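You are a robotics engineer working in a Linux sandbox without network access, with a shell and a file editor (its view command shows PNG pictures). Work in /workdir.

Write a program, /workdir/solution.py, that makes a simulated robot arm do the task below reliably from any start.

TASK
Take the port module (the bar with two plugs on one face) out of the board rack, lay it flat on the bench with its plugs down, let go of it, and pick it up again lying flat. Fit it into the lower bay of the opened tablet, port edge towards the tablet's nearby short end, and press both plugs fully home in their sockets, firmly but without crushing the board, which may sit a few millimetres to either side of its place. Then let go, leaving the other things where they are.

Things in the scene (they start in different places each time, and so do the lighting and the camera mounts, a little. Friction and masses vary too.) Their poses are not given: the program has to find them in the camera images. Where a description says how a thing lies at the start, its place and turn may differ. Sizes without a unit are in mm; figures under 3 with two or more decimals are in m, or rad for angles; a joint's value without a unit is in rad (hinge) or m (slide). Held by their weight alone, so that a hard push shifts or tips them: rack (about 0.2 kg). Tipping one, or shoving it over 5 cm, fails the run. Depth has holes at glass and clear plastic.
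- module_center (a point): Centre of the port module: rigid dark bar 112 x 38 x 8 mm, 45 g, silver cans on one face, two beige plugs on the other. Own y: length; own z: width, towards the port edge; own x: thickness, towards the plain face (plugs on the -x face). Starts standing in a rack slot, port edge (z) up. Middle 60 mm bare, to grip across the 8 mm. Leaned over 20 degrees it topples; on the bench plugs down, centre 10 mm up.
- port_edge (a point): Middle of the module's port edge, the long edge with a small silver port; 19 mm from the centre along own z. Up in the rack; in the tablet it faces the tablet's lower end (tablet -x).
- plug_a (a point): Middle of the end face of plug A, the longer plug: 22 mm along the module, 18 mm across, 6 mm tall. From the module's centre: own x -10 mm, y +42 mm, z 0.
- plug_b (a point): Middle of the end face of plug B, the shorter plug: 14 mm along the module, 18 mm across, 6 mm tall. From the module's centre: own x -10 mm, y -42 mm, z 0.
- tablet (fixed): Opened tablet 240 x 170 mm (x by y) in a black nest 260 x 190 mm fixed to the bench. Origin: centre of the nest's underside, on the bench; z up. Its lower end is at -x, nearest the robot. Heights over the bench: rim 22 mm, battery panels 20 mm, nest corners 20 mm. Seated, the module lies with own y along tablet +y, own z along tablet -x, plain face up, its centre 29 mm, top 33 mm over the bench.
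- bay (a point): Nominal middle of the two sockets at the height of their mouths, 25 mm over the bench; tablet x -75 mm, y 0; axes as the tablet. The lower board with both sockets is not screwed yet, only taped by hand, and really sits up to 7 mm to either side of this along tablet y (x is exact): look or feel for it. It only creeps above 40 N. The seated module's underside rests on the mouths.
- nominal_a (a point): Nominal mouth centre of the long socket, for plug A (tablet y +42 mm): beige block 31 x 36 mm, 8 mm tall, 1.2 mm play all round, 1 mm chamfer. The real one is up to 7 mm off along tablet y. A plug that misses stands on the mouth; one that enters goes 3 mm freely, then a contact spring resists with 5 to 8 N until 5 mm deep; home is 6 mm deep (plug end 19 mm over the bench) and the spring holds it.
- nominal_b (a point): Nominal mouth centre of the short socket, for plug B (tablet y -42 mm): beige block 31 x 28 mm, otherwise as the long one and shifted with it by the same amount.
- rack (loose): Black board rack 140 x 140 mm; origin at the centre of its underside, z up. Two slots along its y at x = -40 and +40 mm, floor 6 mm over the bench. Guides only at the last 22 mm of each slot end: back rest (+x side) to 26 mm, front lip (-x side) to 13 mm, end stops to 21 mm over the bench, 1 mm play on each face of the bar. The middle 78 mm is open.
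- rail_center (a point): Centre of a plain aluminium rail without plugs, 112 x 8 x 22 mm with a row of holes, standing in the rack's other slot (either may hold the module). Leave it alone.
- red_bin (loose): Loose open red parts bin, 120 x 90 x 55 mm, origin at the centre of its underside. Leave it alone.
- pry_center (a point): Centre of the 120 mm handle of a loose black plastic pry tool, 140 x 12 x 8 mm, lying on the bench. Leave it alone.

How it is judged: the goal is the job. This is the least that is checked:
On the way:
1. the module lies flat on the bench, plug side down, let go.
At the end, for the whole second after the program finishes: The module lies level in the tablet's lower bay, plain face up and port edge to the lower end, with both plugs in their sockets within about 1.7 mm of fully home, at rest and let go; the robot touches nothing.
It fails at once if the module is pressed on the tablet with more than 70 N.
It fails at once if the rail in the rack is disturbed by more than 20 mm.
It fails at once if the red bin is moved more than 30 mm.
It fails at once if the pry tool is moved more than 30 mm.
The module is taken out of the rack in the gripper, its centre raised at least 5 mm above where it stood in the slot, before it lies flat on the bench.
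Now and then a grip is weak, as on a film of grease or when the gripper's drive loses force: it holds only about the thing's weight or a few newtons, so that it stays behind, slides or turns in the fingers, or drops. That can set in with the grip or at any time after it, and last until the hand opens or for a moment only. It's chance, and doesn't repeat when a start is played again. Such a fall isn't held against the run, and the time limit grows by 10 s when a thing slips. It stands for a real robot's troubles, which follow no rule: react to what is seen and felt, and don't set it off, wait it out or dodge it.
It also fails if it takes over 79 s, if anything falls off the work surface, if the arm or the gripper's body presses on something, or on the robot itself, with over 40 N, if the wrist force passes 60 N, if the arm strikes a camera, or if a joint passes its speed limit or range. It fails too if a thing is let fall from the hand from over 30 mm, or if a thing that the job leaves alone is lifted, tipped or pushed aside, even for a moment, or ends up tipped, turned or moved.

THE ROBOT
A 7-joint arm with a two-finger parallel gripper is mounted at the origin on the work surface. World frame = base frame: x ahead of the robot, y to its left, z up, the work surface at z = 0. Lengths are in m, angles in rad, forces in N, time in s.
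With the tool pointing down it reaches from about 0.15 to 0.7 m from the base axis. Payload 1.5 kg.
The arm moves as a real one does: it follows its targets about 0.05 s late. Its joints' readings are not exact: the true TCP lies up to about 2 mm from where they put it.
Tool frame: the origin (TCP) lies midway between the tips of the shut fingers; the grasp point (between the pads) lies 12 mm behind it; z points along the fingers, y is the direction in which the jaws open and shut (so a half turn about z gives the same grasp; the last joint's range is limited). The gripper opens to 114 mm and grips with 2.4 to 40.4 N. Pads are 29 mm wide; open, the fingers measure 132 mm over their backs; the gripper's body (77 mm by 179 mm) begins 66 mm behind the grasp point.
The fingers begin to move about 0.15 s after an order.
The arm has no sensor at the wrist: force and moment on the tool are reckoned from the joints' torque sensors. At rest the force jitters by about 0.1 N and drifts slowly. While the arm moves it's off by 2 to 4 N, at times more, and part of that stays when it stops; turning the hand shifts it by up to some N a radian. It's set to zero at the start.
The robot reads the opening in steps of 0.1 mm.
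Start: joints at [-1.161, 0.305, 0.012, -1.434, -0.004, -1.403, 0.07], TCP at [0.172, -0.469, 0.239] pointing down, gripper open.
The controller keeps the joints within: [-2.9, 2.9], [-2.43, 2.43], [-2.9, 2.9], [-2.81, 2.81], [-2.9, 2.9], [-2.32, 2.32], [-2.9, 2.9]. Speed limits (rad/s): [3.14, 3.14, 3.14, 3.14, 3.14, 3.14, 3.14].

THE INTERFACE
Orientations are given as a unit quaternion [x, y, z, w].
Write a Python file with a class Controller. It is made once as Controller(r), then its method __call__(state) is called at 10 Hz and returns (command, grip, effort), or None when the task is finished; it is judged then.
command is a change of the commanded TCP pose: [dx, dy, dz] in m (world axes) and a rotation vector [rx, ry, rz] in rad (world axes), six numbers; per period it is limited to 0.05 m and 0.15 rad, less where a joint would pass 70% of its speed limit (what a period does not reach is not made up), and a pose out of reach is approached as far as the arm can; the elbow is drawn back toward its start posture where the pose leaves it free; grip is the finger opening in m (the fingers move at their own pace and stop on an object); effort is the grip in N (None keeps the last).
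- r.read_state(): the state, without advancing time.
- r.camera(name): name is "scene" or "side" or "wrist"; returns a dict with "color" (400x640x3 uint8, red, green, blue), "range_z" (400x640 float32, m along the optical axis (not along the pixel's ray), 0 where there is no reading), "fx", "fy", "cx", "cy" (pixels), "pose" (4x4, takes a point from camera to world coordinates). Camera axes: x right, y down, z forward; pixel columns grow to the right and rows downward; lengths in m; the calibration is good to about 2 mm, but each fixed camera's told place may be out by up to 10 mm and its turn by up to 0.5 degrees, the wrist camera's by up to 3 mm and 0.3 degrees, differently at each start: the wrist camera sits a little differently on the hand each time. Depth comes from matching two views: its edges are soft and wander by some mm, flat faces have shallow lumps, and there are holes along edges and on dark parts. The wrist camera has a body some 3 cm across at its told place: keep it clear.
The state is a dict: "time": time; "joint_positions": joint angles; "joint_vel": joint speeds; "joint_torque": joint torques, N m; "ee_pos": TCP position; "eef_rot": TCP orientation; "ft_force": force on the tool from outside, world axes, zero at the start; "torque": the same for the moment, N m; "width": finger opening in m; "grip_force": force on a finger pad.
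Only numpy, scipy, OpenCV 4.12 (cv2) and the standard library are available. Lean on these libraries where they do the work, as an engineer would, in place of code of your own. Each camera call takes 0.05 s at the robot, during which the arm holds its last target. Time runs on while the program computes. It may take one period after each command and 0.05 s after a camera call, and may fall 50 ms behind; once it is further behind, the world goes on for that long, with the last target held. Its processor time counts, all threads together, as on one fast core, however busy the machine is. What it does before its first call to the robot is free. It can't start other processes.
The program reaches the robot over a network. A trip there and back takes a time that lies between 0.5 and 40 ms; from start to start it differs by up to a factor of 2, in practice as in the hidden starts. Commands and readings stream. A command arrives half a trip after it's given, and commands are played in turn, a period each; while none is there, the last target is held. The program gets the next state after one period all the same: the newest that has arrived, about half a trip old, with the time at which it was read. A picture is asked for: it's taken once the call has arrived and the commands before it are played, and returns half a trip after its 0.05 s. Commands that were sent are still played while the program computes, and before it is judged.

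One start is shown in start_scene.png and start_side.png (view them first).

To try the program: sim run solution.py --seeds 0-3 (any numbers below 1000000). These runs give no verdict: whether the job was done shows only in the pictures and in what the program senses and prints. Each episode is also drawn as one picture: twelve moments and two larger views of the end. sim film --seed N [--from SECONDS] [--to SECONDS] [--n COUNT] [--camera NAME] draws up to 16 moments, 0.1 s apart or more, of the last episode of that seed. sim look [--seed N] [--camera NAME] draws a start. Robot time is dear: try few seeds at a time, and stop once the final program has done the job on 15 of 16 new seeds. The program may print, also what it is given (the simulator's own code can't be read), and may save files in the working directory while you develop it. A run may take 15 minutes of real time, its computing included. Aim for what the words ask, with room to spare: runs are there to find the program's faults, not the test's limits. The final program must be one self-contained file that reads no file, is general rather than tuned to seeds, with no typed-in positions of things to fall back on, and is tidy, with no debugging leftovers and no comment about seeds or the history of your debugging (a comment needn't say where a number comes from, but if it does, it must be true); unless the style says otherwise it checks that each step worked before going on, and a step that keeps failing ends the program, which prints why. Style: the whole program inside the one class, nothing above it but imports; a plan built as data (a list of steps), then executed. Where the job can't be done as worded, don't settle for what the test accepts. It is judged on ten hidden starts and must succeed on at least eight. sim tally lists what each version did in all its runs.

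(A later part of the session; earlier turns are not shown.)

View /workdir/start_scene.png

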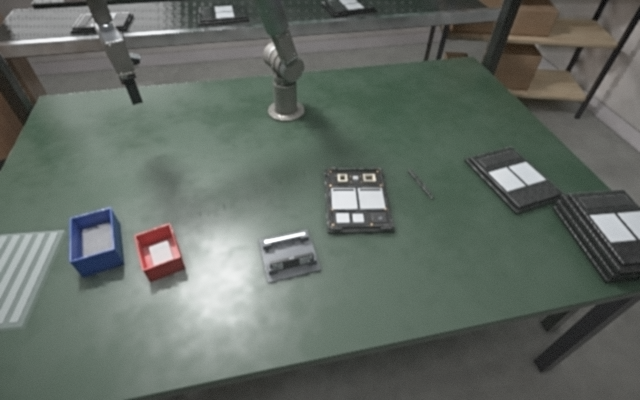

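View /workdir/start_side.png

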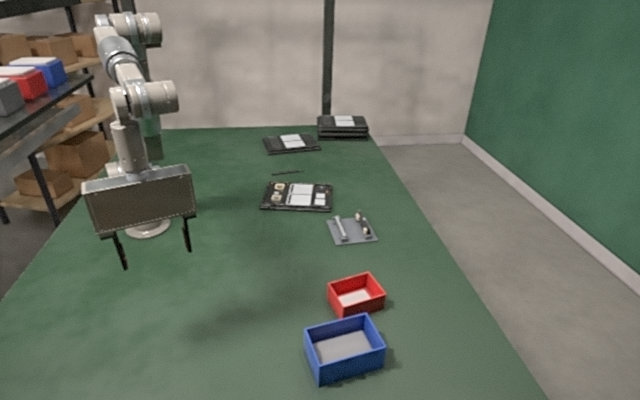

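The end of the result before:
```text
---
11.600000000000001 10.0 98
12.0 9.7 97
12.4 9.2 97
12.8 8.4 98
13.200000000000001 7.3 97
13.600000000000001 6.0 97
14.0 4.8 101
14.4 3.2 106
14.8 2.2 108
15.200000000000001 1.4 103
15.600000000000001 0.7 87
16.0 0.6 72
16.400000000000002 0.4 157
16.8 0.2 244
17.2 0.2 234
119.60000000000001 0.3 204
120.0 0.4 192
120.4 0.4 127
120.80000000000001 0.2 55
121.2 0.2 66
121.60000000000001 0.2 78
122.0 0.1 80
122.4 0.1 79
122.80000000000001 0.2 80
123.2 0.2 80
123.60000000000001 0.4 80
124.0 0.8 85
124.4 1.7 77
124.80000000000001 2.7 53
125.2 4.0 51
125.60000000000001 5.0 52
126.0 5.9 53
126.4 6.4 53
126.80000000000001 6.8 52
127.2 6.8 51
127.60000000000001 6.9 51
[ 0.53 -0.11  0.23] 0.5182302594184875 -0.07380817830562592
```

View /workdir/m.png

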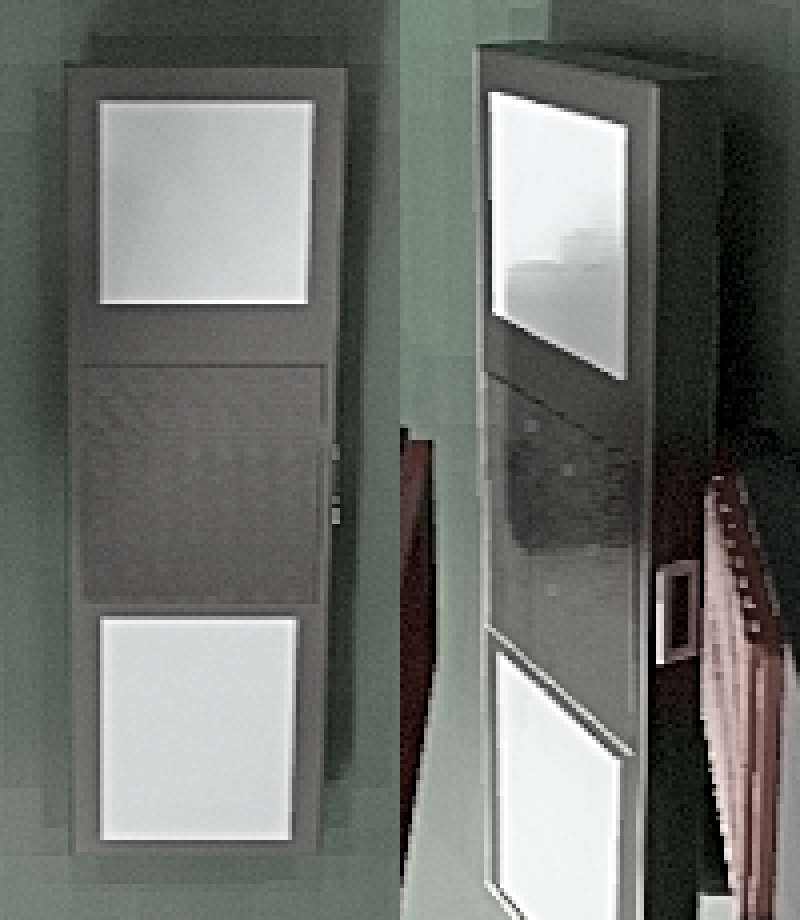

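```bash
cd /workdir; cat > solution.py <<'E'
from collections import Counter

import cv2
import numpy as np
from scipy.optimize import least_squares
from scipy.spatial.transform import Rotation


class Controller:
    """Takes the port module from its rack, topples it onto its plugs and seats it in the tablet.

    A pose is [x, y, z, yaw, turn about y, turn about x] (m, rad).
    Hand frame: origin at the TCP, x along the jaws, z up the fingers; the camera is on the -y side.
    Module frame: origin in the middle of the uppermost face, y along the bar, and -x towards
    the plugs (standing) or the port edge (lying). Gripping lines the two frames up.
    """

    class Setback(Exception):
        """A step did not have the result it should have."""

    # Things (m). Outlines are (centre y, size x, size y); blocks are (centre x, size x, size y, top).
    LENGTH, WIDTH, THICKNESS, PLUG = 0.112, 0.038, 0.008, 0.006
    CANS = ((0.036, 0.028, 0.034), (-0.038, 0.028, 0.026))
    SOCKETS = ((0.042, 0.031, 0.036), (-0.042, 0.031, 0.028))
    SOCKET_HOLES = ((0.042, 0.020, 0.024), (-0.042, 0.020, 0.016))
    MOUTH, BAY_X, SLOT_X = 0.025, -0.075, 0.040
    TABLET_BLOCKS = ((0, 0.28, 0.21, 0), (0, 0.26, 0.19, 0.019))
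    RACK_BLOCKS = ((0, 0.16, 0.16, 0), (0, 0.14, 0.14, 0.006),
                   (-0.04, 0.018, 0.112, 0.03), (0.04, 0.018, 0.112, 0.03))
    RACK_FLOOR, RACK_TOP = 0.006, 0.028

    # Height map of the bench.
    CELL = 0.005
    MAP_ORIGIN = np.array([-0.1, -0.8])
    MAP_SHAPE = (200, 320)

    # Handling (m, rad, N, s).
    PERIOD = 0.1
    TOOL_IN_HAND = Rotation.from_matrix([[0, -1, 0], [-1, 0, 0], [0, 0, -1]])
    STANDING_BITE, LYING_BITE = 0.016, 0.0075
    VIEW_OPENING = 0.080
    CLEARANCE = 0.008
    LEAN = np.radians(38)
    GRIP_FORCE, PRESS_FORCE, ABORT_FORCE = 38.0, 25.0, 42.0
    FEEL_OFFSETS = ((0, 0), (0, 0.002), (0, -0.002), (0.002, 0), (-0.002, 0), (0, 0.004), (0, -0.004))
    MAX_FAILURES = 4

    def __init__(self, r):
        self.r = r
        self.state = None
        self.stage = "start"
        self.goal = None                  # hand pose wanted
        self.sent = None                  # position and rotation the arm is believed to aim at
        self.opening = 0.114
        self.held = None                  # finger opening to watch while the module is gripped
        self.lifted = False
        self.was_laid = False
        self.mount = None                 # wrist camera in the hand frame
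        self.bay_level = 0.0              # height at which the wrist camera sees the bench at the bay
        self.heights = self.cluttered = None
        self.tablet = self.rack = self.seat = self.module = self.spot = None
        self.rail_x = None                # the rail's slot, in the rack frame
        self.floor = 0.0                  # highest thing under the fingers at the module
        self.in_hand = None
        self.commands = self.execute()

    def __call__(self, state):
        self.state = state
        return next(self.commands, None)

    # ------------------------------------------------------------------ plan

    def build_plan(self, stage):
        """The list of steps (name, action, arguments...) that leads on from a stage."""
        routes = {
            "start": ("surveyed", [
                ("survey the bench", self.survey)]),
            "surveyed": ("standing", [
                ("locate the sockets", self.locate_sockets),
                ("find the module in the rack", self.inspect, "standing")]),
            "standing": ("lying", [
                ("choose a free spot", self.choose_spot),
                ("grip the standing module", self.grip_standing),
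                ("lift the standing module", self.lift_standing),
                ("lay the module down", self.lay_down),
                ("check that it lies flat", self.inspect, "lying")]),
            "lying": ("seated", [
                ("grip the lying module", self.grip_lying),
                ("carry it to the bay", self.carry_to_bay),
                ("insert the plugs", self.insert),
                ("let go in the bay", self.let_go),
                ("check that it is seated", self.inspect, "seated")]),
            "astray": ("lying", [
                ("choose a free spot", self.choose_spot),
                ("grip the stray module", self.grip_lying),
                ("lift the stray module", self.lift_lying),
                ("set it on the bench", self.let_go),
                ("check that it lies flat", self.inspect, "lying")]),
            "entered": ("seated", [
                ("press it home", self.press_home),
                ("check that it is home", self.inspect, "seated")]),
            "unknown": (None, [
                ("free the hand", self.let_go),
                ("look for the module", self.inspect, None)]),
        }
        plan = []
        while stage in routes:
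            stage, steps = routes[stage]
            plan += steps
        return plan

    def execute(self):
        """Runs the plan, and builds a new one from the stage seen whenever a step fails."""
        failures = Counter()
        while self.stage != "seated":
            plan = self.build_plan(self.stage)
            if not plan:
                print(f"Stopped: the module is {self.stage}, and no plan leads on from there.")
                return
            for name, action, *arguments in plan:
                try:
                    yield from action(*arguments)
                except self.Setback as why:
                    self.held = None
                    failures[name] += 1
                    print(f"{self.state['time']:.1f} s: could not {name}: {why}")
                    if failures[name] >= self.MAX_FAILURES:
                        print(f"Stopped: '{name}' failed {failures[name]} times.")
                        return
                    break
        print(f"Done at {self.state['time']:.1f} s: the module is seated.")

    # ----------------------------------------------------------------- steps

    def survey(self):
        """Calibrates the wrist camera and finds tablet and rack roughly in the scene camera."""
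        self.goal = self.hand()
        self.sent = (self.goal[:3].copy(), self.rotation(self.goal))
        self.calibrate_wrist_camera()
        self.map_bench(self.r.camera("scene"))
        self.tablet, tablet_misfit = self.match_blocks(self.TABLET_BLOCKS, 0.18)
        self.rack, rack_misfit = self.match_blocks(self.RACK_BLOCKS, 0.115)
        yield from self.tick()
        if tablet_misfit > 0.15 or rack_misfit > 0.55:
            raise self.Setback("the tablet or the rack is not to be seen")
        self.module = self.rack.copy()
        self.seat = self.shifted(self.tablet, [self.BAY_X, 0, self.MOUTH + self.THICKNESS])
        self.stage = "surveyed"

    def locate_sockets(self):
        """Measures the sockets from above, a second time when lined up with them."""
        mouths = self.shifted(self.seat, [0, 0, -self.THICKNESS])
        for height in (0.11, 0.07):
            yield from self.view(mouths, height)
            shot = self.look(mouths)
            mouths, score = self.match_outlines(shot, mouths, self.SOCKETS, self.SOCKET_HOLES)
            mouths, share = self.fit_outlines(shot, mouths, self.SOCKETS, has_walls=True)
            if score < 0.5 or share < 0.5:
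                raise self.Setback("the sockets are not recognised")
        self.bay_level = shot["level"]
        self.seat = self.shifted(mouths, [0, 0, self.THICKNESS])
        self.tablet = self.shifted(mouths, [-self.BAY_X, 0, -self.MOUTH])

    def inspect(self, expected):
        """Finds the module with the wrist camera and sets the stage from how it lies."""
        self.stage = "unknown"
        self.opening = self.VIEW_OPENING
        heights = [0.075, 0.16, 0.26] if expected in ("lying", "seated") else [0.14, 0.26]
        for _ in range(4):
            height = heights.pop(0)
            aim = self.module
            yield from self.view(aim, height)
            found = self.find_module(self.look(aim))
            if found:
                posture, self.module = found
                off = self.relative(self.module, aim)
                if height < 0.1 and np.hypot(off[0], off[1]) < 0.02:
                    break
                heights = [0.085, 0.16]
            elif not heights:
                break
        if not found:
            raise self.Setback("the module is not to be seen")
        if self.rail_x is None and posture == "standing":
            self.place_rack()
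        self.stage = self.judge_lying() if posture == "lying" else posture
        if expected not in (None, self.stage):
            raise self.Setback(f"the module is {self.stage}")

    def choose_spot(self):
        """Picks the nearest place with room for the module and for the hand leaning over it."""
        cells = np.stack(np.indices(self.MAP_SHAPE), -1) * self.CELL + self.MAP_ORIGIN
        taken = (self.cluttered | (self.ground(cells) > 0)).astype(np.float32)
        travel = (np.linalg.norm(cells - self.module[:2], axis=-1)
                  + 0.4 * np.linalg.norm(cells - self.seat[:2], axis=-1))
        radius = np.linalg.norm(cells, axis=-1)
        bearing = np.arctan2(cells[..., 1], cells[..., 0])
        room = ((-0.025, 0.13, 0.16, 1), (-0.075, 0.15, 0.12, 1))
        best = np.inf
        for yaw in self.seat[3] + np.radians(np.arange(-60, 61, 15)):
            blocked = cv2.filter2D(taken, -1, self.draw_blocks(room, 0.18, yaw)[0]) > 0.5
            wrist = cells - 0.3 * np.sin(self.LEAN) * np.array([np.cos(yaw), np.sin(yaw)])
            usable = (~blocked & (radius > 0.3) & (radius < 0.65) & (abs(yaw - bearing) < 0.9)
                      & (np.linalg.norm(wrist, axis=-1) > 0.24))
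            cost = np.where(usable, travel + 0.08 * abs(yaw - self.seat[3]), np.inf)
            cell = np.unravel_index(cost.argmin(), cost.shape)
            if cost[cell] < best:
                best, self.spot = cost[cell], np.r_[cells[cell], 0, yaw, 0, 0]
        yield from self.tick()
        if np.isinf(best):
            raise self.Setback("there is no room on the bench")

    def grip_standing(self):
        yield from self.grip(self.THICKNESS, self.STANDING_BITE, 0.034)

    def lift_standing(self):
        """Lifts the module clear of the rack and looks how far it hangs below the fingers."""
        hang = self.WIDTH - self.STANDING_BITE
        self.lifted = True
        yield from self.rise(self.travel_height(self.spot) + hang, speed=0.09)
        yield from self.tick(2)
        self.in_hand = self.standing_in_hand()
        sag = self.STANDING_BITE - self.in_hand[2] + abs(np.sin(self.in_hand[5])) * self.LENGTH / 2
        if sag > 0.003:
            yield from self.rise(self.goal[2] + sag, speed=0.09)

    def lay_down(self):
        """Stands the module on the bench leaning towards its plugs, and lets it sink onto them."""
        leaning = self.spot + [0, 0, 0, 0, -self.LEAN, 0]
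        leaning = self.shifted(leaning, [self.THICKNESS / 2, 0, self.WIDTH])
        touch = self.hand_for(leaning, self.in_hand)
        yield from self.move(np.r_[touch[:2], self.goal[2], touch[3:]], speed=0.25)
        yield from self.move(touch + [0, 0, 0.006, 0, 0, 0], speed=0.1)
        yield from self.tick(2)
        yield from self.feel_down(touch[2] - 0.003, 3.5)
        yield from self.unload()
        self.held, self.lifted = None, False
        for self.opening in (0.011, 0.015, 0.019, 0.023, 0.026):
            yield from self.tick()
        yield from self.tick(2)
        yield from self.move(self.shifted(self.goal, [0, 0, 0.035]), speed=0.06)
        self.module = self.shifted(self.spot, [-0.02, 0, self.PLUG + self.THICKNESS])

    def grip_lying(self):
        bite = min(self.LYING_BITE, self.module[2] - self.floor - 0.002)
        if bite < 0.003:
            raise self.Setback("there is no room for the fingers beside the module")
        yield from self.grip(self.WIDTH, bite, 0.052)

    def lift_lying(self, towards=None):
        self.lifted = True
        height = self.travel_height(self.spot if towards is None else towards) + self.PLUG
        yield from self.rise(max(height, self.goal[2] + 0.012), speed=0.1)

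    def carry_to_bay(self):
        yield from self.lift_lying(self.seat)
        over = self.hand_for(self.seat, self.in_hand)
        yield from self.move(np.r_[over[:2], self.goal[2], over[3:]], speed=0.3)
        yield from self.tick(2)

    def insert(self):
        """Lowers the plugs into the sockets, feeling about if they stand on the mouths."""
        for offset in self.FEEL_OFFSETS:
            self.in_hand = self.lying_in_hand()
            home = self.hand_for(self.shifted(self.seat, [*offset, 0]), self.in_hand)
            yield from self.move(home + [0, 0, self.PLUG + 0.004, 0, 0, 0], speed=0.06)
            yield from self.settle(0.0004)
            unloaded = self.state["ft_force"][2]
            yield from self.feel_down(home[2] - 0.001, 9.0, unloaded)
            yield from self.tick(2)
            if self.hand()[2] - home[2] < self.PLUG - 0.002:
                break
            yield from self.move(home + [0, 0, self.PLUG + 0.004, 0, 0, 0], speed=0.04)
            yield from self.tick(2)
        else:
            raise self.Setback("the plugs do not find the sockets")
        self.held, self.lifted, self.module = None, False, self.seat.copy()
        yield from self.feel_down(home[2] - 0.002, self.PRESS_FORCE, unloaded)
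        yield from self.tick(3)
        yield from self.unload()

    def press_home(self):
        """Presses on the middle of the module with the shut fingers."""
        self.stage = "unknown"
        self.opening = 0.0
        yield from self.move(np.r_[self.module[:2], self.module[2] + 0.02, self.seat[3:]])
        yield from self.tick(3)
        yield from self.move(self.goal - [0, 0, 0.015, 0, 0, 0], speed=0.06)
        yield from self.tick(3)
        yield from self.feel_down(self.seat[2] - 0.004, self.PRESS_FORCE)
        yield from self.tick(3)
        yield from self.rise(self.seat[2] + 0.025, speed=0.08)

    def let_go(self):
        """Opens the hand and raises it; what it still carries is first set on the free spot."""
        self.held = None
        gripping = self.opening == 0 and self.state["width"] > 0.004
        if gripping and self.lifted:
            lying = self.state["width"] > self.WIDTH - 0.003
            hang = self.PLUG if lying else self.WIDTH
            yield from self.rise(self.travel_height(self.spot) + hang + 0.005, speed=0.1)
            place = self.hand_for(self.spot, np.r_[0, 0, 0, self.in_hand[3], 0, 0])
            yield from self.move(np.r_[place[:2], self.goal[2], place[3:]], speed=0.25)
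            yield from self.move(place + [0, 0, hang + 0.01, 0, 0, 0], speed=0.06)
            yield from self.tick(2)
            yield from self.feel_down(0.004, 4.0)
            yield from self.unload()
            self.module = self.spot.copy()
        self.lifted = False
        if gripping:
            self.opening = self.state["width"] + 0.014
            yield from self.tick(4)
        yield from self.rise(self.goal[2] + 0.02, speed=0.08)

    def grip(self, thickness, bite, opening):
        """Straddles the module with the fingertips `bite` below its top, and closes on it."""
        self.stage = "unknown"
        self.opening = opening
        flipped = not self.wrist_reaches(self.module)
        self.in_hand = np.array([0, 0, bite, np.pi * flipped, 0, 0])
        grasp = self.hand_for(self.module, self.in_hand)
        yield from self.move(self.shifted(grasp, [0, 0, bite + 0.008]), speed=0.2)
        yield from self.settle(0.001)
        yield from self.move(grasp, speed=0.04, force=10.0)
        yield from self.settle(0.0007)
        self.opening = 0.0
        for _ in range(12):
            before = self.state["width"]
            yield from self.tick()
            if before < opening - 0.002 and abs(self.state["width"] - before) < 0.0003:
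                break
        if abs(self.state["width"] - thickness) > 0.002:
            raise self.Setback(f"the fingers closed to {self.state['width'] * 1000:.1f} mm")
        self.held = self.state["width"]

    # ---------------------------------------------------------------- motion

    def tick(self, periods=1):
        """Commands the goal pose, watching the grip and the wrist force."""
        for _ in range(periods):
            position, rotation = self.goal[:3].copy(), self.rotation(self.goal)
            change = np.r_[position - self.sent[0], (rotation * self.sent[1].inv()).as_rotvec()]
            self.sent = (position, rotation)
            yield change, self.opening, self.GRIP_FORCE
            if self.held:
                self.module = self.pose(self.matrix(self.hand()) @ self.matrix(self.in_hand))
                if abs(self.state["width"] - self.held) > 0.003:
                    raise self.Setback("the module slipped")
            if np.linalg.norm(self.state["ft_force"]) > self.ABORT_FORCE:
                self.goal[:3] = self.state["ee_pos"] + np.array([0, 0, 0.002])
                raise self.Setback("the hand met too much force")

    def move(self, target, speed=0.42, force=np.inf):
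        """Moves smoothly in a straight line; gives up if the hand meets more than `force`."""
        start, unloaded = self.goal.copy(), np.array(self.state["ft_force"])
        way = target - start
        duration = 1.5 * max(np.linalg.norm(way[:3]) / speed, np.linalg.norm(way[3:]) / 0.9)
        count = max(2, int(np.ceil(duration / self.PERIOD)))
        for share in np.arange(1, count + 1) / count:
            self.goal = start + way * share ** 2 * (3 - 2 * share)
            yield from self.tick()
            if np.linalg.norm(self.state["ft_force"] - unloaded) > force:
                self.goal[:3] = self.state["ee_pos"]
                raise self.Setback("the fingers ran into something")

    def rise(self, height, speed):
        if height > self.goal[2]:
            yield from self.move(np.r_[self.goal[:2], height, self.goal[3:]], speed)

    def view(self, target, height):
        """Brings the wrist camera nearly straight over a pose, with the TCP at the given height."""
        upright = np.r_[target[:2], height, target[3], 0, 0]
        upright[3] = self.hand_yaw(upright, np.pi * (not self.wrist_reaches(upright)))
        yield from self.move(self.shifted(upright, [0, 0.042, 0]))
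        yield from self.settle(0.003)

    def settle(self, tolerance):
        """Waits until the hand rests at its goal, trimming away what error stays."""
        yield from self.tick(3)
        for waited in range(14):
            error = self.goal[:3] - self.state["ee_pos"]
            twist = (self.rotation(self.goal) * self.rotation(self.hand()).inv()).as_rotvec()
            if (max(abs(error).max(), 0.1 * abs(twist).max()) < tolerance
                    and np.abs(self.state["joint_vel"]).max() < 0.02):
                return
            if waited >= 2:
                self.trim(0.3 * error, 0.3 * twist)
            yield from self.tick()

    def trim(self, shift, twist=(0, 0, 0)):
        self.sent = (self.sent[0] - shift, Rotation.from_rotvec(twist).inv() * self.sent[1])

    def feel_down(self, lowest, force, unloaded=None):
        """Creeps straight down until the hand is pushed back with `force` or reaches `lowest`."""
        if unloaded is None:
            unloaded = self.state["ft_force"][2]
        for _ in range(80):
            load = self.state["ft_force"][2] - unloaded
            if load > force:
                return
            if self.state["ee_pos"][2] < lowest:
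                self.goal[2] = max(self.goal[2], lowest - max(load, 0) * 0.0003)
                return
            if load < 3:
                self.trim(0.25 * (self.goal[:3] - self.state["ee_pos"]) * [1, 1, 0])
            self.goal[2] -= 0.0008
            yield from self.tick()
        raise self.Setback("the hand does not come down")

    def unload(self):
        """Takes the pressure off, so that the arm does not spring when the fingers open."""
        yield from self.move(np.r_[self.goal[:2], self.state["ee_pos"][2], self.goal[3:]], speed=0.04)
        yield from self.tick(2)

    # -------------------------------------------------------------- geometry

    @staticmethod
    def rotation(pose):
        return Rotation.from_euler("ZYX", pose[3:])

    def matrix(self, pose):
        matrix = np.eye(4)
        matrix[:3, :3], matrix[:3, 3] = self.rotation(pose).as_matrix(), pose[:3]
        return matrix

    @staticmethod
    def pose(matrix):
        return np.r_[matrix[:3, 3], Rotation.from_matrix(matrix[:3, :3]).as_euler("ZYX")]

    @staticmethod
    def transform(matrix, points):
        return points @ matrix[:3, :3].T + matrix[:3, 3]

    def local(self, points, pose):
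        return self.transform(np.linalg.inv(self.matrix(pose)), points)

    def relative(self, pose, base):
        return self.pose(np.linalg.inv(self.matrix(base)) @ self.matrix(pose))

    def shifted(self, pose, offset, turn=0.0):
        """A pose moved along its own axes and turned about its own z."""
        if turn:
            return self.pose(self.matrix(pose) @ self.matrix(np.r_[offset, turn, 0, 0]))
        return np.r_[pose[:3] + self.rotation(pose).apply(offset), pose[3:]]

    def hand(self):
        rotation = Rotation.from_quat(self.state["eef_rot"]) * self.TOOL_IN_HAND.inv()
        return np.r_[self.state["ee_pos"], rotation.as_euler("ZYX")]

    def hand_for(self, module, in_hand):
        """The hand pose that puts the gripped module at a given pose."""
        hand = self.pose(self.matrix(module) @ np.linalg.inv(self.matrix(in_hand)))
        hand[3] = self.hand_yaw(hand)
        return hand

    @staticmethod
    def hand_yaw(pose, turn=0.0):
        """The yaw, unwrapped about the middle of the last joint's range."""
        middle = np.arctan2(pose[1], pose[0]) + np.pi / 2
        return middle + (pose[3] + turn - middle + np.pi) % (2 * np.pi) - np.pi

    def wrist_reaches(self, pose):
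        return self.hand_yaw(pose) - np.arctan2(pose[1], pose[0]) < 4.0 and \
            self.hand_yaw(pose) - np.arctan2(pose[1], pose[0]) > -1.15

    @staticmethod
    def covers(xy, pose, size, centre=(0, 0)):
        """Which points lie in a rectangle given in the plane of a pose."""
        cos, sin = np.cos(pose[3]), np.sin(pose[3])
        own = (xy - pose[:2]) @ np.array([[cos, -sin], [sin, cos]]) - centre
        return (abs(own[..., 0]) < size[0] / 2) & (abs(own[..., 1]) < size[1] / 2)

    def ground(self, xy):
        """Upper bound of the height of everything but the module, at points of the bench."""
        cell = np.clip(np.rint((xy - self.MAP_ORIGIN) / self.CELL), 0, np.subtract(self.MAP_SHAPE, 1))
        height = self.heights[cell[..., 0].astype(int), cell[..., 1].astype(int)]
        for pose, size in ((self.tablet, (0.33, 0.26)), (self.rack, (0.21, 0.21))):
            height[self.covers(xy, pose, size)] = 0
        height[self.covers(xy, self.tablet, (0.272, 0.216))] = self.MOUTH - 0.002
        if self.rail_x is None:
            height[self.covers(xy, self.rack, (0.18, 0.18))] = self.RACK_TOP
            return height
        height[self.covers(xy, self.rack, (0.15, 0.15))] = self.RACK_FLOOR
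        height[self.covers(xy, self.rack, (0.022, 0.13), (self.rail_x, 0))] = self.RACK_TOP
        for x in (-self.SLOT_X, self.SLOT_X):
            for y in (-0.051, 0.051):
                height[self.covers(xy, self.rack, (0.036, 0.036), (x, y))] = self.RACK_TOP
        return height

    def travel_height(self, target):
        """Height at which the module's underside clears everything on the way to a target."""
        path = np.linspace(self.goal[:2], target[:2], 20)
        around = np.stack(np.mgrid[-7:8, -7:8], -1).reshape(-1, 2) * 0.01
        around = around[np.linalg.norm(around, axis=1) < 0.071]
        return self.ground(path[:, None] + around).max() + self.CLEARANCE

    def place_rack(self):
        """Corrects the rack's rough pose from the module standing in one of its slots."""
        side = np.sign(self.relative(self.rack, self.module)[0])
        self.rail_x = side * self.SLOT_X
        self.rack = self.shifted(np.r_[self.module[:2], 0, self.module[3], 0, 0], [self.rail_x, 0, 0])

    def judge_lying(self):
        """The stage that the module, lying with its plugs down, has reached."""
        off = self.relative(self.module, self.seat)
        if self.was_laid and np.hypot(off[0], off[1]) < 0.004 and abs(off[3]) < 0.06:
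            higher_plug = off[2] + abs(off[5]) * self.SOCKETS[0][0]
            if higher_plug < 0.0009:
                return "seated"
            if higher_plug < self.PLUG - 0.001:
                return "entered"
        if self.module[2] < self.PLUG + self.THICKNESS + 0.002 and abs(self.module[4:]).max() < 0.06:
            self.was_laid = True
        return "lying" if self.was_laid and self.wrist_reaches(self.module) else "astray"

    # ------------------------------------------------------------ perception

    def cloud(self, shot, stride=1):
        """World points of a picture's depth readings."""
        depth = shot["range_z"][::stride, ::stride]
        rows, columns = np.nonzero(depth)
        z = depth[rows, columns]
        points = np.c_[(columns * stride - shot["cx"]) / shot["fx"] * z,
                       (rows * stride - shot["cy"]) / shot["fy"] * z, z]
        return self.transform(shot["pose"], points)

    def sample(self, shot, image, pose, points):
        """Image values at a grid of points given in the frame of a pose."""
        seen = self.transform(np.linalg.inv(shot["pose"]) @ self.matrix(pose), points)
        columns = seen[..., 0] / seen[..., 2] * shot["fx"] + shot["cx"]
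        rows = seen[..., 1] / seen[..., 2] * shot["fy"] + shot["cy"]
        return cv2.remap(image, np.float32(columns), np.float32(rows), cv2.INTER_LINEAR)

    @staticmethod
    def fit_plane(points, start, bands):
        """Coefficients of z = a x + b y + c, fitted to the points in ever narrower bands."""
        terms = np.c_[points[:, :2], np.ones(len(points))]
        plane = np.array(start, float)
        for band in bands:
            near = abs(points[:, 2] - terms @ plane) < band
            if near.sum() > 10:
                plane = np.linalg.lstsq(terms[near], points[near, 2], rcond=None)[0]
        return plane

    def level(self, points):
        """Turns z into height over the bench, and returns the bench's plane as it was seen."""
        low = points[abs(points[:, 2]) < 0.03][::5]
        if len(low) < 100:
            raise self.Setback("the bench is not to be seen")
        bench = self.fit_plane(low, [0, 0, np.percentile(low[:, 2], 20)], (0.008, 0.005, 0.003, 0.002))
        points[:, 2] -= points[:, :2] @ bench[:2] + bench[2]
        return bench

    def calibrate_wrist_camera(self):
        """Corrects the camera's place on the hand so that it sees the open pads symmetrically."""
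        shot = self.r.camera("wrist")
        self.state = self.r.read_state()
        self.mount = np.linalg.inv(self.matrix(self.hand())) @ shot["pose"]
        x, y, z = self.cloud(dict(shot, pose=self.mount)).T
        pads = x[(abs(y) < 0.01) & (z > 0.005) & (z < 0.03)]
        if min((pads > 0).sum(), (pads < 0).sum()) > 50:
            self.told_mount = self.mount.copy()
            self.mount[0, 3] -= (np.median(pads[pads > 0]) + np.median(pads[pads < 0])) / 2

    def look(self, near):
        """A wrist picture with its points, levelled so that the bench at `near` is at z = 0."""
        shot = dict(self.r.camera("wrist"))
        shot["pose"] = shot["pose"] @ np.linalg.inv(self.told_mount) @ self.mount
        points = self.cloud(shot, 2)
        bench = self.level(points)
        shot["level"] = bench @ [near[0], near[1], 1]
        shot["pose"][2, 3] -= shot["level"]
        shot["points"] = points[points[:, 2] < min(self.goal[2] - 0.012, 0.075)]
        return shot

    def look_in_hand(self):
        """A wrist picture with its points in the hand frame, levelled like that of the sockets."""
        shot = dict(self.r.camera("wrist"), pose=self.mount.copy())
        shot["pose"][2, 3] -= self.bay_level
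        shot["points"] = self.cloud(shot, 2)
        return shot

    def map_bench(self, shot):
        """Builds the height map of the bench and marks the cells that are not surely free."""
        points = self.cloud(shot)
        cell = np.rint((points[:, :2] - self.MAP_ORIGIN) / self.CELL).astype(int)
        keep = ((cell >= 0) & (cell < self.MAP_SHAPE)).all(1) & (points[:, 2] > -0.03) & (points[:, 2] < 0.12)
        points, index = points[keep], np.ravel_multi_index(cell[keep].T, self.MAP_SHAPE)
        self.level(points)
        total, count = (cv2.GaussianBlur(np.bincount(index, weights, np.prod(self.MAP_SHAPE))
                                         .reshape(self.MAP_SHAPE).astype(np.float32), (0, 0), 0.7)
                        for weights in (points[:, 2], None))
        self.relief = total / np.maximum(count, 1e-3)
        self.cluttered = (self.relief > 0.0045) | (count < 0.05)
        raised = np.where(self.relief > 0.0045, self.relief + 0.005, 0).astype(np.float32)
        self.heights = cv2.dilate(raised, np.ones((5, 5), np.uint8))

    def draw_blocks(self, blocks, reach, yaw):
        """Height template of a set of blocks at a yaw, and the mask of the cells it covers."""
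        half = int(reach / self.CELL)
        xy = np.stack(np.mgrid[-half:half + 1, -half:half + 1], -1) * self.CELL
        template, mask = np.zeros((2, *xy.shape[:2]), np.float32)
        for x, size_x, size_y, top in blocks:
            inside = self.covers(xy, np.array([0, 0, 0, yaw]), (size_x, size_y), (x, 0))
            template[inside], mask[inside] = top, 1
        return template, mask

    def match_blocks(self, blocks, reach):
        """The pose, facing away from the robot, at which blocks fit the height map best."""
        fits = []
        for yaw in np.radians(np.arange(-90, 90, 6)):
            template, mask = self.draw_blocks(blocks, reach, yaw)
            template = cv2.GaussianBlur(template, (0, 0), 1)
            misfit = cv2.matchTemplate(self.relief, template, cv2.TM_SQDIFF, mask=mask)
            least, _, corner, _ = cv2.minMaxLoc(misfit)
            centre = self.MAP_ORIGIN + (np.array(corner[::-1]) + len(template) // 2) * self.CELL
            fits.append((np.r_[centre, 0, yaw, 0, 0], least / (mask * template ** 2).sum()))
        return min(fits, key=lambda fit: fit[1])

    def match_outlines(self, shot, guess, bright, holes=(), turns=(-9, -6, -3, 0, 3, 6, 9)):
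        """Searches about a pose for bright rectangles on dark; returns the pose and its score."""
        half, search = np.array([18, 62 if holes else 55]), 25
        grid = np.stack(np.meshgrid(*(np.arange(-n, n + 1) * 0.001 for n in half + search), [0.0],
                                    indexing="ij"), -1)[:, :, 0]
        inner = grid[search:-search, search:-search, :2]
        template = np.zeros(inner.shape[:2], np.float32)
        for outlines, value in ((bright, 1), (holes, 0)):
            for y, *size in outlines:
                template[self.covers(inner, np.zeros(4), size, (0, y))] = value
        grey = np.float32(cv2.cvtColor(shot["color"], cv2.COLOR_RGB2GRAY))
        matches = []
        for turn in np.radians(turns):
            turned = self.shifted(guess, [0, 0, 0], turn)
            scores = cv2.matchTemplate(self.sample(shot, grey, turned, grid), template, cv2.TM_CCOEFF_NORMED)
            _, score, _, (y, x) = cv2.minMaxLoc(scores)
            matches.append((self.shifted(turned, [(x - search) * 0.001, (y - search) * 0.001, 0]), score))
        return max(matches, key=lambda match: match[1])

    def fit_outlines(self, shot, pose, outlines, has_walls=False):
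        """Refines a pose on the edges of bright rectangles; returns it and the share of edges that fit.

        Of blocks with walls, only the edges whose wall is hidden from the camera are used.
        """
        camera = self.local(shot["pose"][:3, 3], pose)
        sites, normals = [], []
        for y, size_x, size_y in outlines:
            half = np.array([size_x, size_y, 0]) / 2
            for normal in np.array([[1, 0, 0], [-1, 0, 0], [0, 1, 0], [0, -1, 0]]):
                middle = [0, y, 0] + normal * half
                if not has_walls or normal @ (camera - middle) < 0:
                    sites += [middle + np.cross(normal, [0, 0, 1]) * half * t for t in np.linspace(-0.7, 0.7, 6)]
                    normals += [normal] * 6
        sites, normals = np.array(sites), np.array(normals)
        tangents = np.cross(normals, [0, 0, 1])
        terms = np.c_[normals[:, :2], np.cross(sites, normals)[:, 2], np.ones(len(sites))]
        grey = np.float32(cv2.cvtColor(shot["color"], cv2.COLOR_RGB2GRAY))
        for reach in (0.003, 0.0015):
            across = np.arange(-reach, reach, 0.0001)
            lines = sites[:, None] + normals[:, None] * across[:, None]
            profiles = np.mean([self.sample(shot, grey, pose, lines + tangents[:, None] * along)
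                                for along in np.linspace(-0.0015, 0.0015, 5)], axis=0)
            fall = -np.gradient(cv2.GaussianBlur(profiles, (13, 1), 2), axis=1)
            clear = fall.max(1) > 1.5
            if clear.sum() < 8:
                return pose, 0.0
            offsets = across[fall.argmax(1)]
            fit = least_squares(lambda p: (terms[clear] @ p - offsets[clear]) * 1000, np.zeros(4),
                                loss="soft_l1", f_scale=0.15)
            pose = self.shifted(pose, [fit.x[0], fit.x[1], 0], fit.x[2])
        return pose, (abs(fit.fun) < 0.4).sum() / len(sites)

    def find_module(self, shot):
        """The posture and pose of the bar that stands out from the known ground, or None."""
        points = shot["points"]
        points = points[np.linalg.norm(points[:, :2] - self.module[:2], axis=1) < 0.25]
        raised = points[points[:, 2] > self.ground(points[:, :2]) + 0.005]
        if len(raised) < 50:
            return None
        cell = ((raised[:, :2] - raised[:, :2].min(0)) / 0.003).astype(int)
        occupied = np.zeros(cell.max(0) + 1, np.uint8)
        occupied[tuple(cell.T)] = 1
        labels = cv2.connectedComponents(cv2.dilate(occupied, np.ones((2, 2), np.uint8)))[1][tuple(cell.T)]
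        for label, count in Counter(labels).most_common(3):
            found = self.fit_module(shot, raised[labels == label]) if count >= 50 else None
            if found:
                beside = abs(self.local(points, found[1]))
                beside = points[(beside[:, 0] > 0.025) & (beside[:, 0] < 0.034) & (beside[:, 1] < 0.016), 2]
                self.floor = np.percentile(beside, 95) if len(beside) else 0.0
                return found
        return None

    def fit_module(self, shot, points):
        """The posture and pose of a cluster of points, or None if it is not the module."""
        centre, size, angle = cv2.minAreaRect(np.float32(points[:, :2]))
        if not 0.065 < max(size) < 0.135:
            return None
        yaw = np.radians(angle) + (np.pi / 2 if size[0] > size[1] else 0)
        yaw += np.pi * (np.cos(yaw - self.module[3]) < 0)
        pose = np.r_[centre, 0, yaw, 0, 0]
        own = self.local(points, pose)
        middle = own[abs(own[:, 1]) < 0.025]
        if len(middle) < 20:
            return None
        if np.ptp(np.percentile(middle[:, 0], [3, 97])) < 0.018:
            return self.fit_standing(shot, own, pose)
        plane = self.fit_plane(middle, [0, 0, np.median(middle[:, 2])], (0.02, 0.004, 0.002))
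        plane = self.fit_plane(own, plane, (0.002, 0.0015, 0.001))
        pose[2], pose[4], pose[5] = plane[2], -np.arctan(plane[0]), np.arctan(plane[1] / np.hypot(1, plane[0]))
        fitted, score = self.match_outlines(shot, pose, self.CANS, turns=(-4, 0, 4, 176, 180, 184))
        fitted, share = self.fit_outlines(shot, fitted, self.CANS)
        if score > 0.5 and share > 0.6:
            return "lying", fitted
        if max(size) > 0.1 and min(size) > 0.03 and self.beige(shot, pose, 0, self.PLUG) > 12:
            return "lying with its plugs up", pose
        return None

    def fit_standing(self, shot, own, pose):
        """Fits the top edge of the standing module and tells on which side its plugs are."""
        edge = self.fit_top_edge(own)
        if edge is None or edge[2] < self.WIDTH - 0.006:
            return None
        pose = self.pose(self.matrix(pose) @ self.matrix(edge))
        if self.beige(shot, pose, 0.007, -0.01) > self.beige(shot, pose, -0.007, -0.01):
            pose = self.shifted(pose, [0, 0, 0], np.pi)
        return "standing", pose

    @staticmethod
    def fit_top_edge(points):
        """Pose of the ridge that runs roughly along y through the points, or None."""
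        band = np.rint(points[:, 1] / 0.004)
        crest = np.array([(b * 0.004, np.percentile(points[band == b, 2], 75)) for b in np.unique(band)])
        if len(crest) < 6:
            return None
        first, second = np.triu_indices(len(crest), 2)
        slope = np.median((crest[first, 1] - crest[second, 1]) / (crest[first, 0] - crest[second, 0]))
        height = np.median(crest[:, 1] - slope * crest[:, 0])
        top = points[abs(points[:, 2] - height - slope * points[:, 1]) < 0.003]
        if len(top) < 20:
            return None
        drift, x = np.polyfit(top[:, 1], top[:, 0], 1)
        y = np.percentile(top[:, 1], [0.5, 99.5]).mean()
        return np.array([x + drift * y, y, height + slope * y, -np.arctan(drift), 0, np.arctan(slope)])

    def beige(self, shot, pose, x, z):
        """How much redder than blue the picture is where the plugs would be, at a given x and z."""
        patches = np.array([[[x + dx, y + dy, z] for dx in (-0.001, 0, 0.001) for dy in (-0.004, 0, 0.004)]
                            for y, *_ in self.SOCKETS])
        colour = self.sample(shot, shot["color"], pose, patches).astype(float)
        return np.mean(colour[..., 0] - colour[..., 2])

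    def standing_in_hand(self):
        """Pose in the hand of the module gripped across its thickness."""
        points = self.look_in_hand()["points"]
        x, y, z = points.T
        edge = self.fit_top_edge(points[(abs(x) < 0.0025) & (y > -0.05) & (y < -0.016) & (z > -0.02) & (z < 0.05)])
        if edge is None:
            raise self.Setback("the module is not seen in the hand")
        tilt = edge[5] if abs(edge[5]) > 0.05 else 0.0
        held = np.array([0, 0, edge[2] - edge[1] * np.tan(tilt), 0, 0, tilt])
        return self.shifted(held, [0, 0, 0], self.in_hand[3])

    def lying_in_hand(self):
        """Pose in the hand of the module gripped across its width, measured on its cans."""
        shot = self.look_in_hand()
        x, y, z = shot["points"].T
        face = shot["points"][(abs(x) < 0.011) & (y > -0.048) & (y < 0.035) & (abs(z - self.LYING_BITE) < 0.015)]
        if len(face) < 100:
            raise self.Setback("the module is not seen in the hand")
        plane = self.fit_plane(face, [0, 0, np.median(face[:, 2])], (0.01, 0.003, 0.0015))
        held = np.array([0, 0, plane[2], 0, 0, np.arctan(plane[1])])
        held, score = self.match_outlines(shot, held, self.CANS, turns=(0,))
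        held, share = self.fit_outlines(shot, held, self.CANS)
        if score < 0.5 or share < 0.5:
            raise self.Setback("the module is not recognised in the hand")
        if abs(held[5]) > 0.12 or abs(held[1]) > 0.008 or not 0.002 < held[2] < 0.012:
            raise self.Setback("the module has shifted in the fingers")
        return held
E
cat > devtail.py <<'E'


class Controller(Controller):
    def __init__(self, r):
        self.log=[]; self.pics=[]; self.name=''
        outer=self
        class Rb:
            def read_state(s): return r.read_state()
            def camera(s,n):
                c=r.camera(n); outer.pics.append((n,c,outer.state,outer.name)); return c
        super().__init__(Rb())
        np.set_printoptions(suppress=True,precision=1,linewidth=200)
    def build_plan(self,stage):
        def wrap(name,a):
            def f(*x):
                self.name=name; print('  %.1f %s'%(self.state['time'],name)); yield from a(*x)
            return f
        return [(n,wrap(n,a),*x) for n,a,*x in super().build_plan(stage)]
    def __call__(self,st):
        try: c=super().__call__(st)
        except Exception:
            import traceback; print(traceback.format_exc()); c=None
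        self.log.append((st,self.goal[:3].copy(),(self.rotation(self.goal)*self.TOOL_IN_HAND).as_quat(),self.name))
        if c is None or st['time']>88:
            import pickle,time
            f='data/r_%d.pkl'%time.time(); print(f)
            pickle.dump((self.pics,self.log,{k:v for k,v in self.__dict__.items() if isinstance(v,(np.ndarray,float))}),open(f,'wb')); return None
        return c
    def fit_outlines(self,*a,**k):
        p,s=super().fit_outlines(*a,**k); print('      fit',p*1e3,round(s,2),'score %.2f'%self._sc); return p,s
    def match_outlines(self,*a,**k):
        p,s=super().match_outlines(*a,**k); self._sc=s; return p,s
    def find_module(self,shot):
        f=super().find_module(shot); print('      found',f and (f[0],f[1]*1e3),'floor %.1f level %.1f'%(self.floor*1e3,shot['level']*1e3), 'rel seat',f and self.relative(f[1],self.seat)*1e3); return f
    def standing_in_hand(self):
        p=super().standing_in_hand(); print('      inhand',p*1e3,'spot',self.spot*1e3); return p
    def feel_down(self,lowest,force,unloaded=None):
        yield from super().feel_down(lowest,force,unloaded)
        print('      felt: above lowest %.1f'%((self.state['ee_pos'][2]-lowest)*1e3),(self.state['ee_pos']-self.goal[:3])*1e3,self.state['ft_force'])
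E
python3 - <<'E'
import re
s=open('/workdir/solution.py').read()
s=s.replace('''        self.mount = None                 # wrist camera in the hand frame
''','''        self.told_mount = self.mount = None   # wrist camera in the hand frame, as told and as corrected
''').replace("self.heights = self.cluttered = None","self.relief = self.heights = self.cluttered = None")
s=s.replace('''        self.mount = np.linalg.inv(self.matrix(self.hand())) @ shot["pose"]
''','''        self.told_mount = np.linalg.inv(self.matrix(self.hand())) @ shot["pose"]
        self.mount = self.told_mount.copy()
''').replace('''            self.told_mount = self.mount.copy()
''','')
s=s.replace('''        return self.hand_yaw(pose) - np.arctan2(pose[1], pose[0]) < 4.0 and \\
            self.hand_yaw(pose) - np.arctan2(pose[1], pose[0]) > -1.15''','''        """Whether the hand lines up with a pose without a half turn."""
        return -1.15 < self.hand_yaw(pose) - np.arctan2(pose[1], pose[0]) < 1.99''')
open('/workdir/solution.py','w').write(s)
E
cat > t.py <<'E'
from solution import *
import glob,pickle,time
from scipy.spatial.transform import Rotation as R
np.set_printoptions(suppress=True,precision=1,linewidth=200)
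pics=pickle.load(open(sorted(glob.glob('data/p1*'))[-1],'rb'))[0]
class Rb:
    def camera(s,n): return s.q.pop(0)
    def read_state(s): return s.st
rb=Rb(); c=Controller(rb); rb.q=[pics[1][1],pics[0][1]]; c.state=rb.st=pics[0][2]
list(c.survey()); print(c.tablet*1e3,c.rack*1e3,c.told_mount*1e3,c.mount[0,3])
m=c.shifted(c.seat,[0,0,-.008])
for i in (2,3):
    rb.q=[pics[i][1]]; sh=c.look(m); m,s=c.match_outlines(sh,m,c.SOCKETS,c.SOCKET_HOLES); print(m*1e3,s); m,s=c.fit_outlines(sh,m,c.SOCKETS,True); print(m*1e3,s)
c.bay_level=sh['level']
for i in (4,5,11):
    c.goal[2]=pics[i][2]['ee_pos'][2]
    rb.q=[pics[i][1]]; t=time.process_time(); f=c.find_module(c.look(c.module)); print(f and (f[0],f[1]*1e3),c.floor,time.process_time()-t)
    if i==4: c.module=f[1]; c.place_rack(); t=time.process_time(); list(c.choose_spot()); print(c.spot*1e3,c.rack*1e3,time.process_time()-t)
c.in_hand=np.zeros(6)
for i in (7,8,9):
    rb.q=[pics[i][1]]; print(c.standing_in_hand()*1e3)
for i in (3,6,7): c.state=pics[i][2]; print((np.linalg.inv(c.matrix(c.hand()))@pics[i][1]['pose']*1e3)[:3].ravel())
ims=[]
for f in sorted(glob.glob('data/sc_*')):
    o=pickle.load(open(f,'rb')); c=Controller(rb); rb.q=[o[2][1],o[0][1]]; c.state=rb.st=o[0][2]; list(c.survey()); c.module=c.shifted(c.rack,[.04,0,0]); c.place_rack(); list(c.choose_spot())
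    cells = np.stack(np.indices(c.MAP_SHAPE), -1) * c.CELL + c.MAP_ORIGIN
    im=np.uint8(np.dstack([c.cluttered*120,np.clip(c.ground(cells)*5000,0,255),c.covers(cells,c.spot,(.038,.112),(-.02,0))*255+c.covers(cells,c.spot,(.1,.07),(-.09,0))*120])); ims.append(im)
cv2.imwrite('m.png',cv2.resize(np.vstack([np.hstack(ims[i:i+3]) for i in range(0,12,3)]),None,fx=1.5,fy=1.5))
E
python3 t.py
```

View /workdir/m.png

```text
[600. 170.   0.   0.   0.   0.] [ 640.  -100.     0.  -209.4    0.     0. ] [[-1000.     -0.1     0.5     0.1]
 [   -0.    962.3   272.1   -76.3]
 [   -0.5   272.1  -962.3   165. ]
 [    0.      0.      0.   1000. ]] 0.00035726069613591267
[526.1 168.1  25.   52.4   0.    0. ] 0.6922500133514404
[525.2 167.9  25.   35.9   0.    0. ] 0.9761904761904762
[525.2 167.9  25.   35.9   0.    0. ] 0.7446535229682922
[525.3 167.8  25.   35.6   0.    0. ] 1.0
('standing', array([ 683.3, -108.2,   43.9, -202.7,    0. ,   -0.9])) 0.007055127728323091 0.04267866699999989
[530. -35.   0.   0.   0.   0.] [ 644.1 -100.1    0.  -202.7    0.     0. ] 0.135294821
('standing', array([ 684.1, -107.9,   43.9, -198.2,    0. ,   -0.9])) 0.0076932485244561016 0.057373392000000134
('lying', array([ 519.3,  -73.6,   13.3, -206.3,    7.4,    5.5])) 0.0002512710456055379 0.08846788800000027
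[ 0.   0.  16.3  0.   0.   0. ]
[ 0.   0.  16.4  0.   0.   0. ]
[ 0.   0.  16.5  0.   0.   0. ]
[-1000.     -0.2     0.1     0.1    -0.1   962.4   271.7   -76.3    -0.2   271.7  -962.4   165.2]
[-1000.     -0.2     0.1     0.1    -0.1   962.4   271.7   -76.4    -0.1   271.7  -962.4   165.2]
[-1000.     -0.2     0.1     0.1    -0.2   962.4   271.8   -76.3    -0.1   271.8  -962.4   165.2]
```

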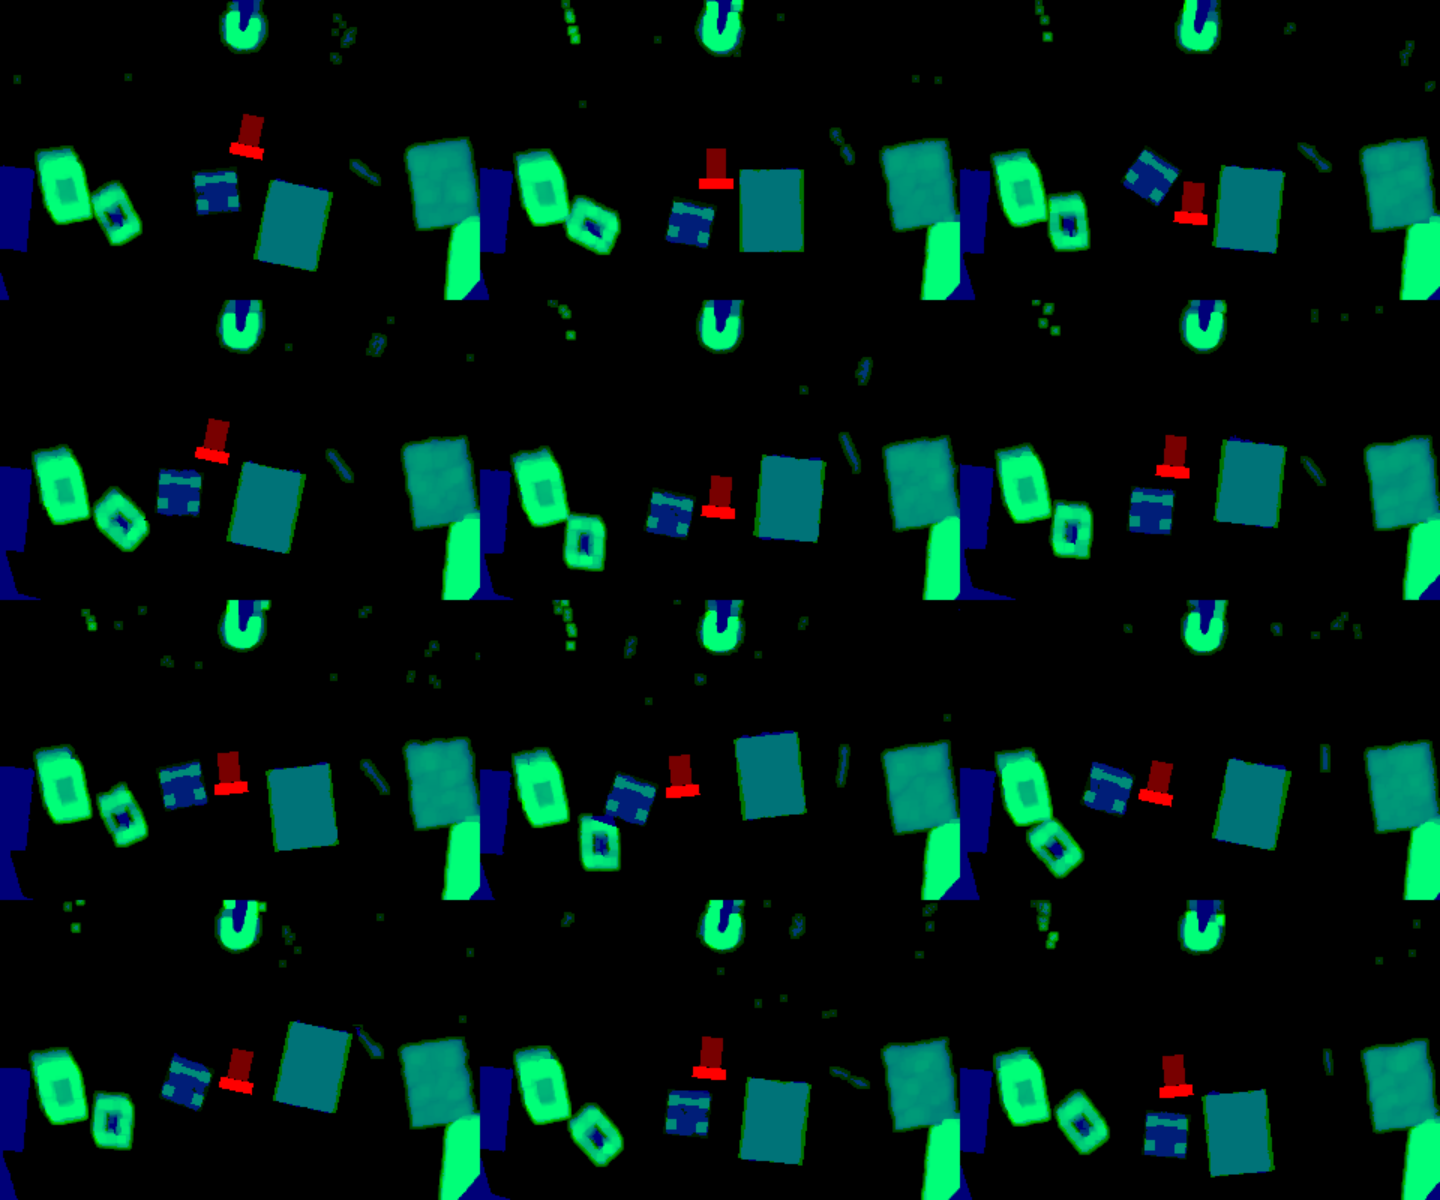

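```bash
cd /workdir; python3 - <<'E'
s=open('solution.py').read()
s=s.replace('''        low = points[abs(points[:, 2]) < 0.03][::5]
''','''        low = points[abs(points[:, 2]) < 0.03][::5]
        if self.stage != "start":
            low = low[self.ground(low[:, :2]) == 0]
''')
open('solution.py','w').write(s)
E
python3 t.py | grep -E "lying|standing"; cat solution.py devtail.py > dev.py; sim run dev.py --seeds 1-2
```

```text
('standing', array([ 683.3, -108.2,   43.9, -202.7,    0. ,   -1. ])) 0.0070686196867184616 0.05762288200000043
('standing', array([ 684.1, -107.9,   43.9, -198.2,   -0. ,   -0.9])) 0.007697763808497935 0.07000379200000006
('lying', array([ 519.3,  -73.4,   14.1, -206.3,   -0.3,    0.5])) 0.0010704891724635799 0.12190257500000001
seed 1: ran (38.86 s, 0.31 s of it while the program computed)
  peaks (forces smoothed over 0.04 s; joint_speed as a share of its limit): {'wrist_N': 26.79, 'joint_speed': 0.69}
  printed:
      0.0 survey the bench
      0.6 locate the sockets
          fit [610.2  71.2  25.  198.1   0.    0. ] 1.0 score 0.74
          fit [610.3  71.   25.  198.    0.    0. ] 1.0 score 0.80
      6.9 find the module in the rack
          found ('standing', array([ 602.1, -144. ,   44. ,  167.6,    0. ,   -2.3])) floor 7.2 level 2.1 rel seat [ -50.3 -209.2   11.   -30.4    0.    -2.3]
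          found ('standing', array([ 601.6, -144. ,   44.1,  165.9,    0. ,   -0.8])) floor 7.1 level 2.0 rel seat [ -50.9 -209.2   11.1  -32.1    0.    -0.8]
      9.4 choose a free spot
      9.6 grip the standing module
      12.3 lift the standing module
    12.7 s: could not lift the standing module: the module slipped
      12.7 free the hand
      13.1 look for the module
          found ('standing', array([ 599.2, -143.6,   43.8,  172.2,    0. ,   -0.4])) floor 7.1 level 2.1 rel seat [ -53.1 -208.3   10.8  -25.8    0.    -0.4]
          found ('standing', array([ 599.3, -143.7,   44. ,  164.2,    0. ,   -1.6])) floor 7.0 level 2.0 rel seat [ -53.  -208.4   11.   -33.8    0.    -1.6]
      14.9 choose a free spot
      15.0 grip the standing module
      17.7 lift the standing module
          inhand [ 0.   0.  16.2  0.   0.   0. ] spot [ 515. -110.    0.  198.    0.    0.]
      18.4 lay the module down
          felt: above lowest 2.6 [0.3 0.  1.6] [-1.9  0.9  5.9]
      23.4 check that it lies flat
          fit [ 498.4 -113.5   14.1  194.1   -4.    -0.1] 1.0 score 0.90
          found ('lying', array([ 498.4, -113.5,   14.1,  194.1,   -4. ,   -0.1])) floor 1.1 level 1.8 rel seat [-146.  -158.9  -18.9   -4.    -4.    -0.1]
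      26.3 grip the lying module
      29.5 carry it to the bay
      31.4 insert the plugs
          fit [-0.3 -0.7  7.9  3.7 -0.   4. ] 1.0 score 0.88
          felt: above lowest 1.2 [ 1.3 -0.   3.8] [-0.7  0.  10.6]
          felt: above lowest 1.9 [1.3 0.  9.9] [-6.  -0.5 25.8]
      35.9 let go in the bay
      36.7 check that it is seated
          fit [611.5  71.3  33.1 198.   -2.8   0.1] 1.0 score 0.91
          found ('lying', array([611.5,  71.3,  33.1, 198. ,  -2.8,   0.1])) floor 18.7 level 2.0 rel seat [ 1.2  0.   0.1  0.  -2.8  0.1]
    Done at 37.5 s: the module is seated.
    data/r_1799218004.pkl
seed 2: ran (35.37 s, 0.21 s of it while the program computed)
  peaks (forces smoothed over 0.04 s; joint_speed as a share of its limit): {'wrist_N': 27.64, 'joint_speed': 0.74}
  printed:
      0.0 survey the bench
      0.4 locate the sockets
          fit [ 581.9  183.7   25.  -182.7    0.     0. ] 0.98 score 0.64
          fit [ 582.   183.8   25.  -182.5    0.     0. ] 1.0 score 0.68
      7.1 find the module in the rack
          found ('standing', array([585.6, -82.8,  44. ,  86.5,   0. ,  -2.1])) floor 7.0 level 0.5 rel seat [  51.9 -261.5   11.   269.     0.    -2.1]
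          found ('standing', array([586.6, -82.1,  44.1,  86.9,   0. ,  -0.8])) floor 7.1 level 0.6 rel seat [  52.7 -260.6   11.1  269.4    0.    -0.8]
      10.1 choose a free spot
      10.2 grip the standing module
      12.8 lift the standing module
          inhand [ 0.   0.  16.4  0.   0.   0. ] spot [ 435.    15.     0.  -182.5    0.     0. ]
      13.6 lay the module down
          felt: above lowest 2.4 [ 2.2  0.9 -1. ] [-0.9 -1.9  5.8]
      18.2 check that it lies flat
          fit [ 415.2   19.8   14.2 -164.3   -0.9    0.3] 1.0 score 0.92
          found ('lying', array([ 415.2,   19.8,   14.2, -164.3,   -0.9,    0.3])) floor 1.2 level 0.4 rel seat [-134.3 -191.5  -18.8   18.2   -0.9    0.3]
      21.1 grip the lying module
      25.9 carry it to the bay
      27.8 insert the plugs
          fit [-0.2 -0.4  6.8 -0.6 -0.  -0.7] 0.9 score 0.68
          felt: above lowest 1.9 [1.1 0.  3.7] [-2.9 -1.2  9.3]
          felt: above lowest 1.9 [1.5 0.1 9.9] [-6.7 -1.8 25. ]
      32.5 let go in the bay
      33.3 check that it is seated
          fit [ 583.1  183.6   33.1 -182.4   -3.4    1. ] 1.0 score 0.87
          found ('lying', array([ 583.1,  183.6,   33.1, -182.4,   -3.4,    1. ])) floor 19.0 level 0.7 rel seat [ 1.1  0.   0.1  0.1 -3.4  1. ]
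    Done at 34.0 s: the module is seated.
    data/r_1799217994.pkl
seed 1 drawn, picture: /workdir/pics/film_16_1.png
seed 2 drawn, picture: /workdir/pics/film_16_2.png
2 run
```

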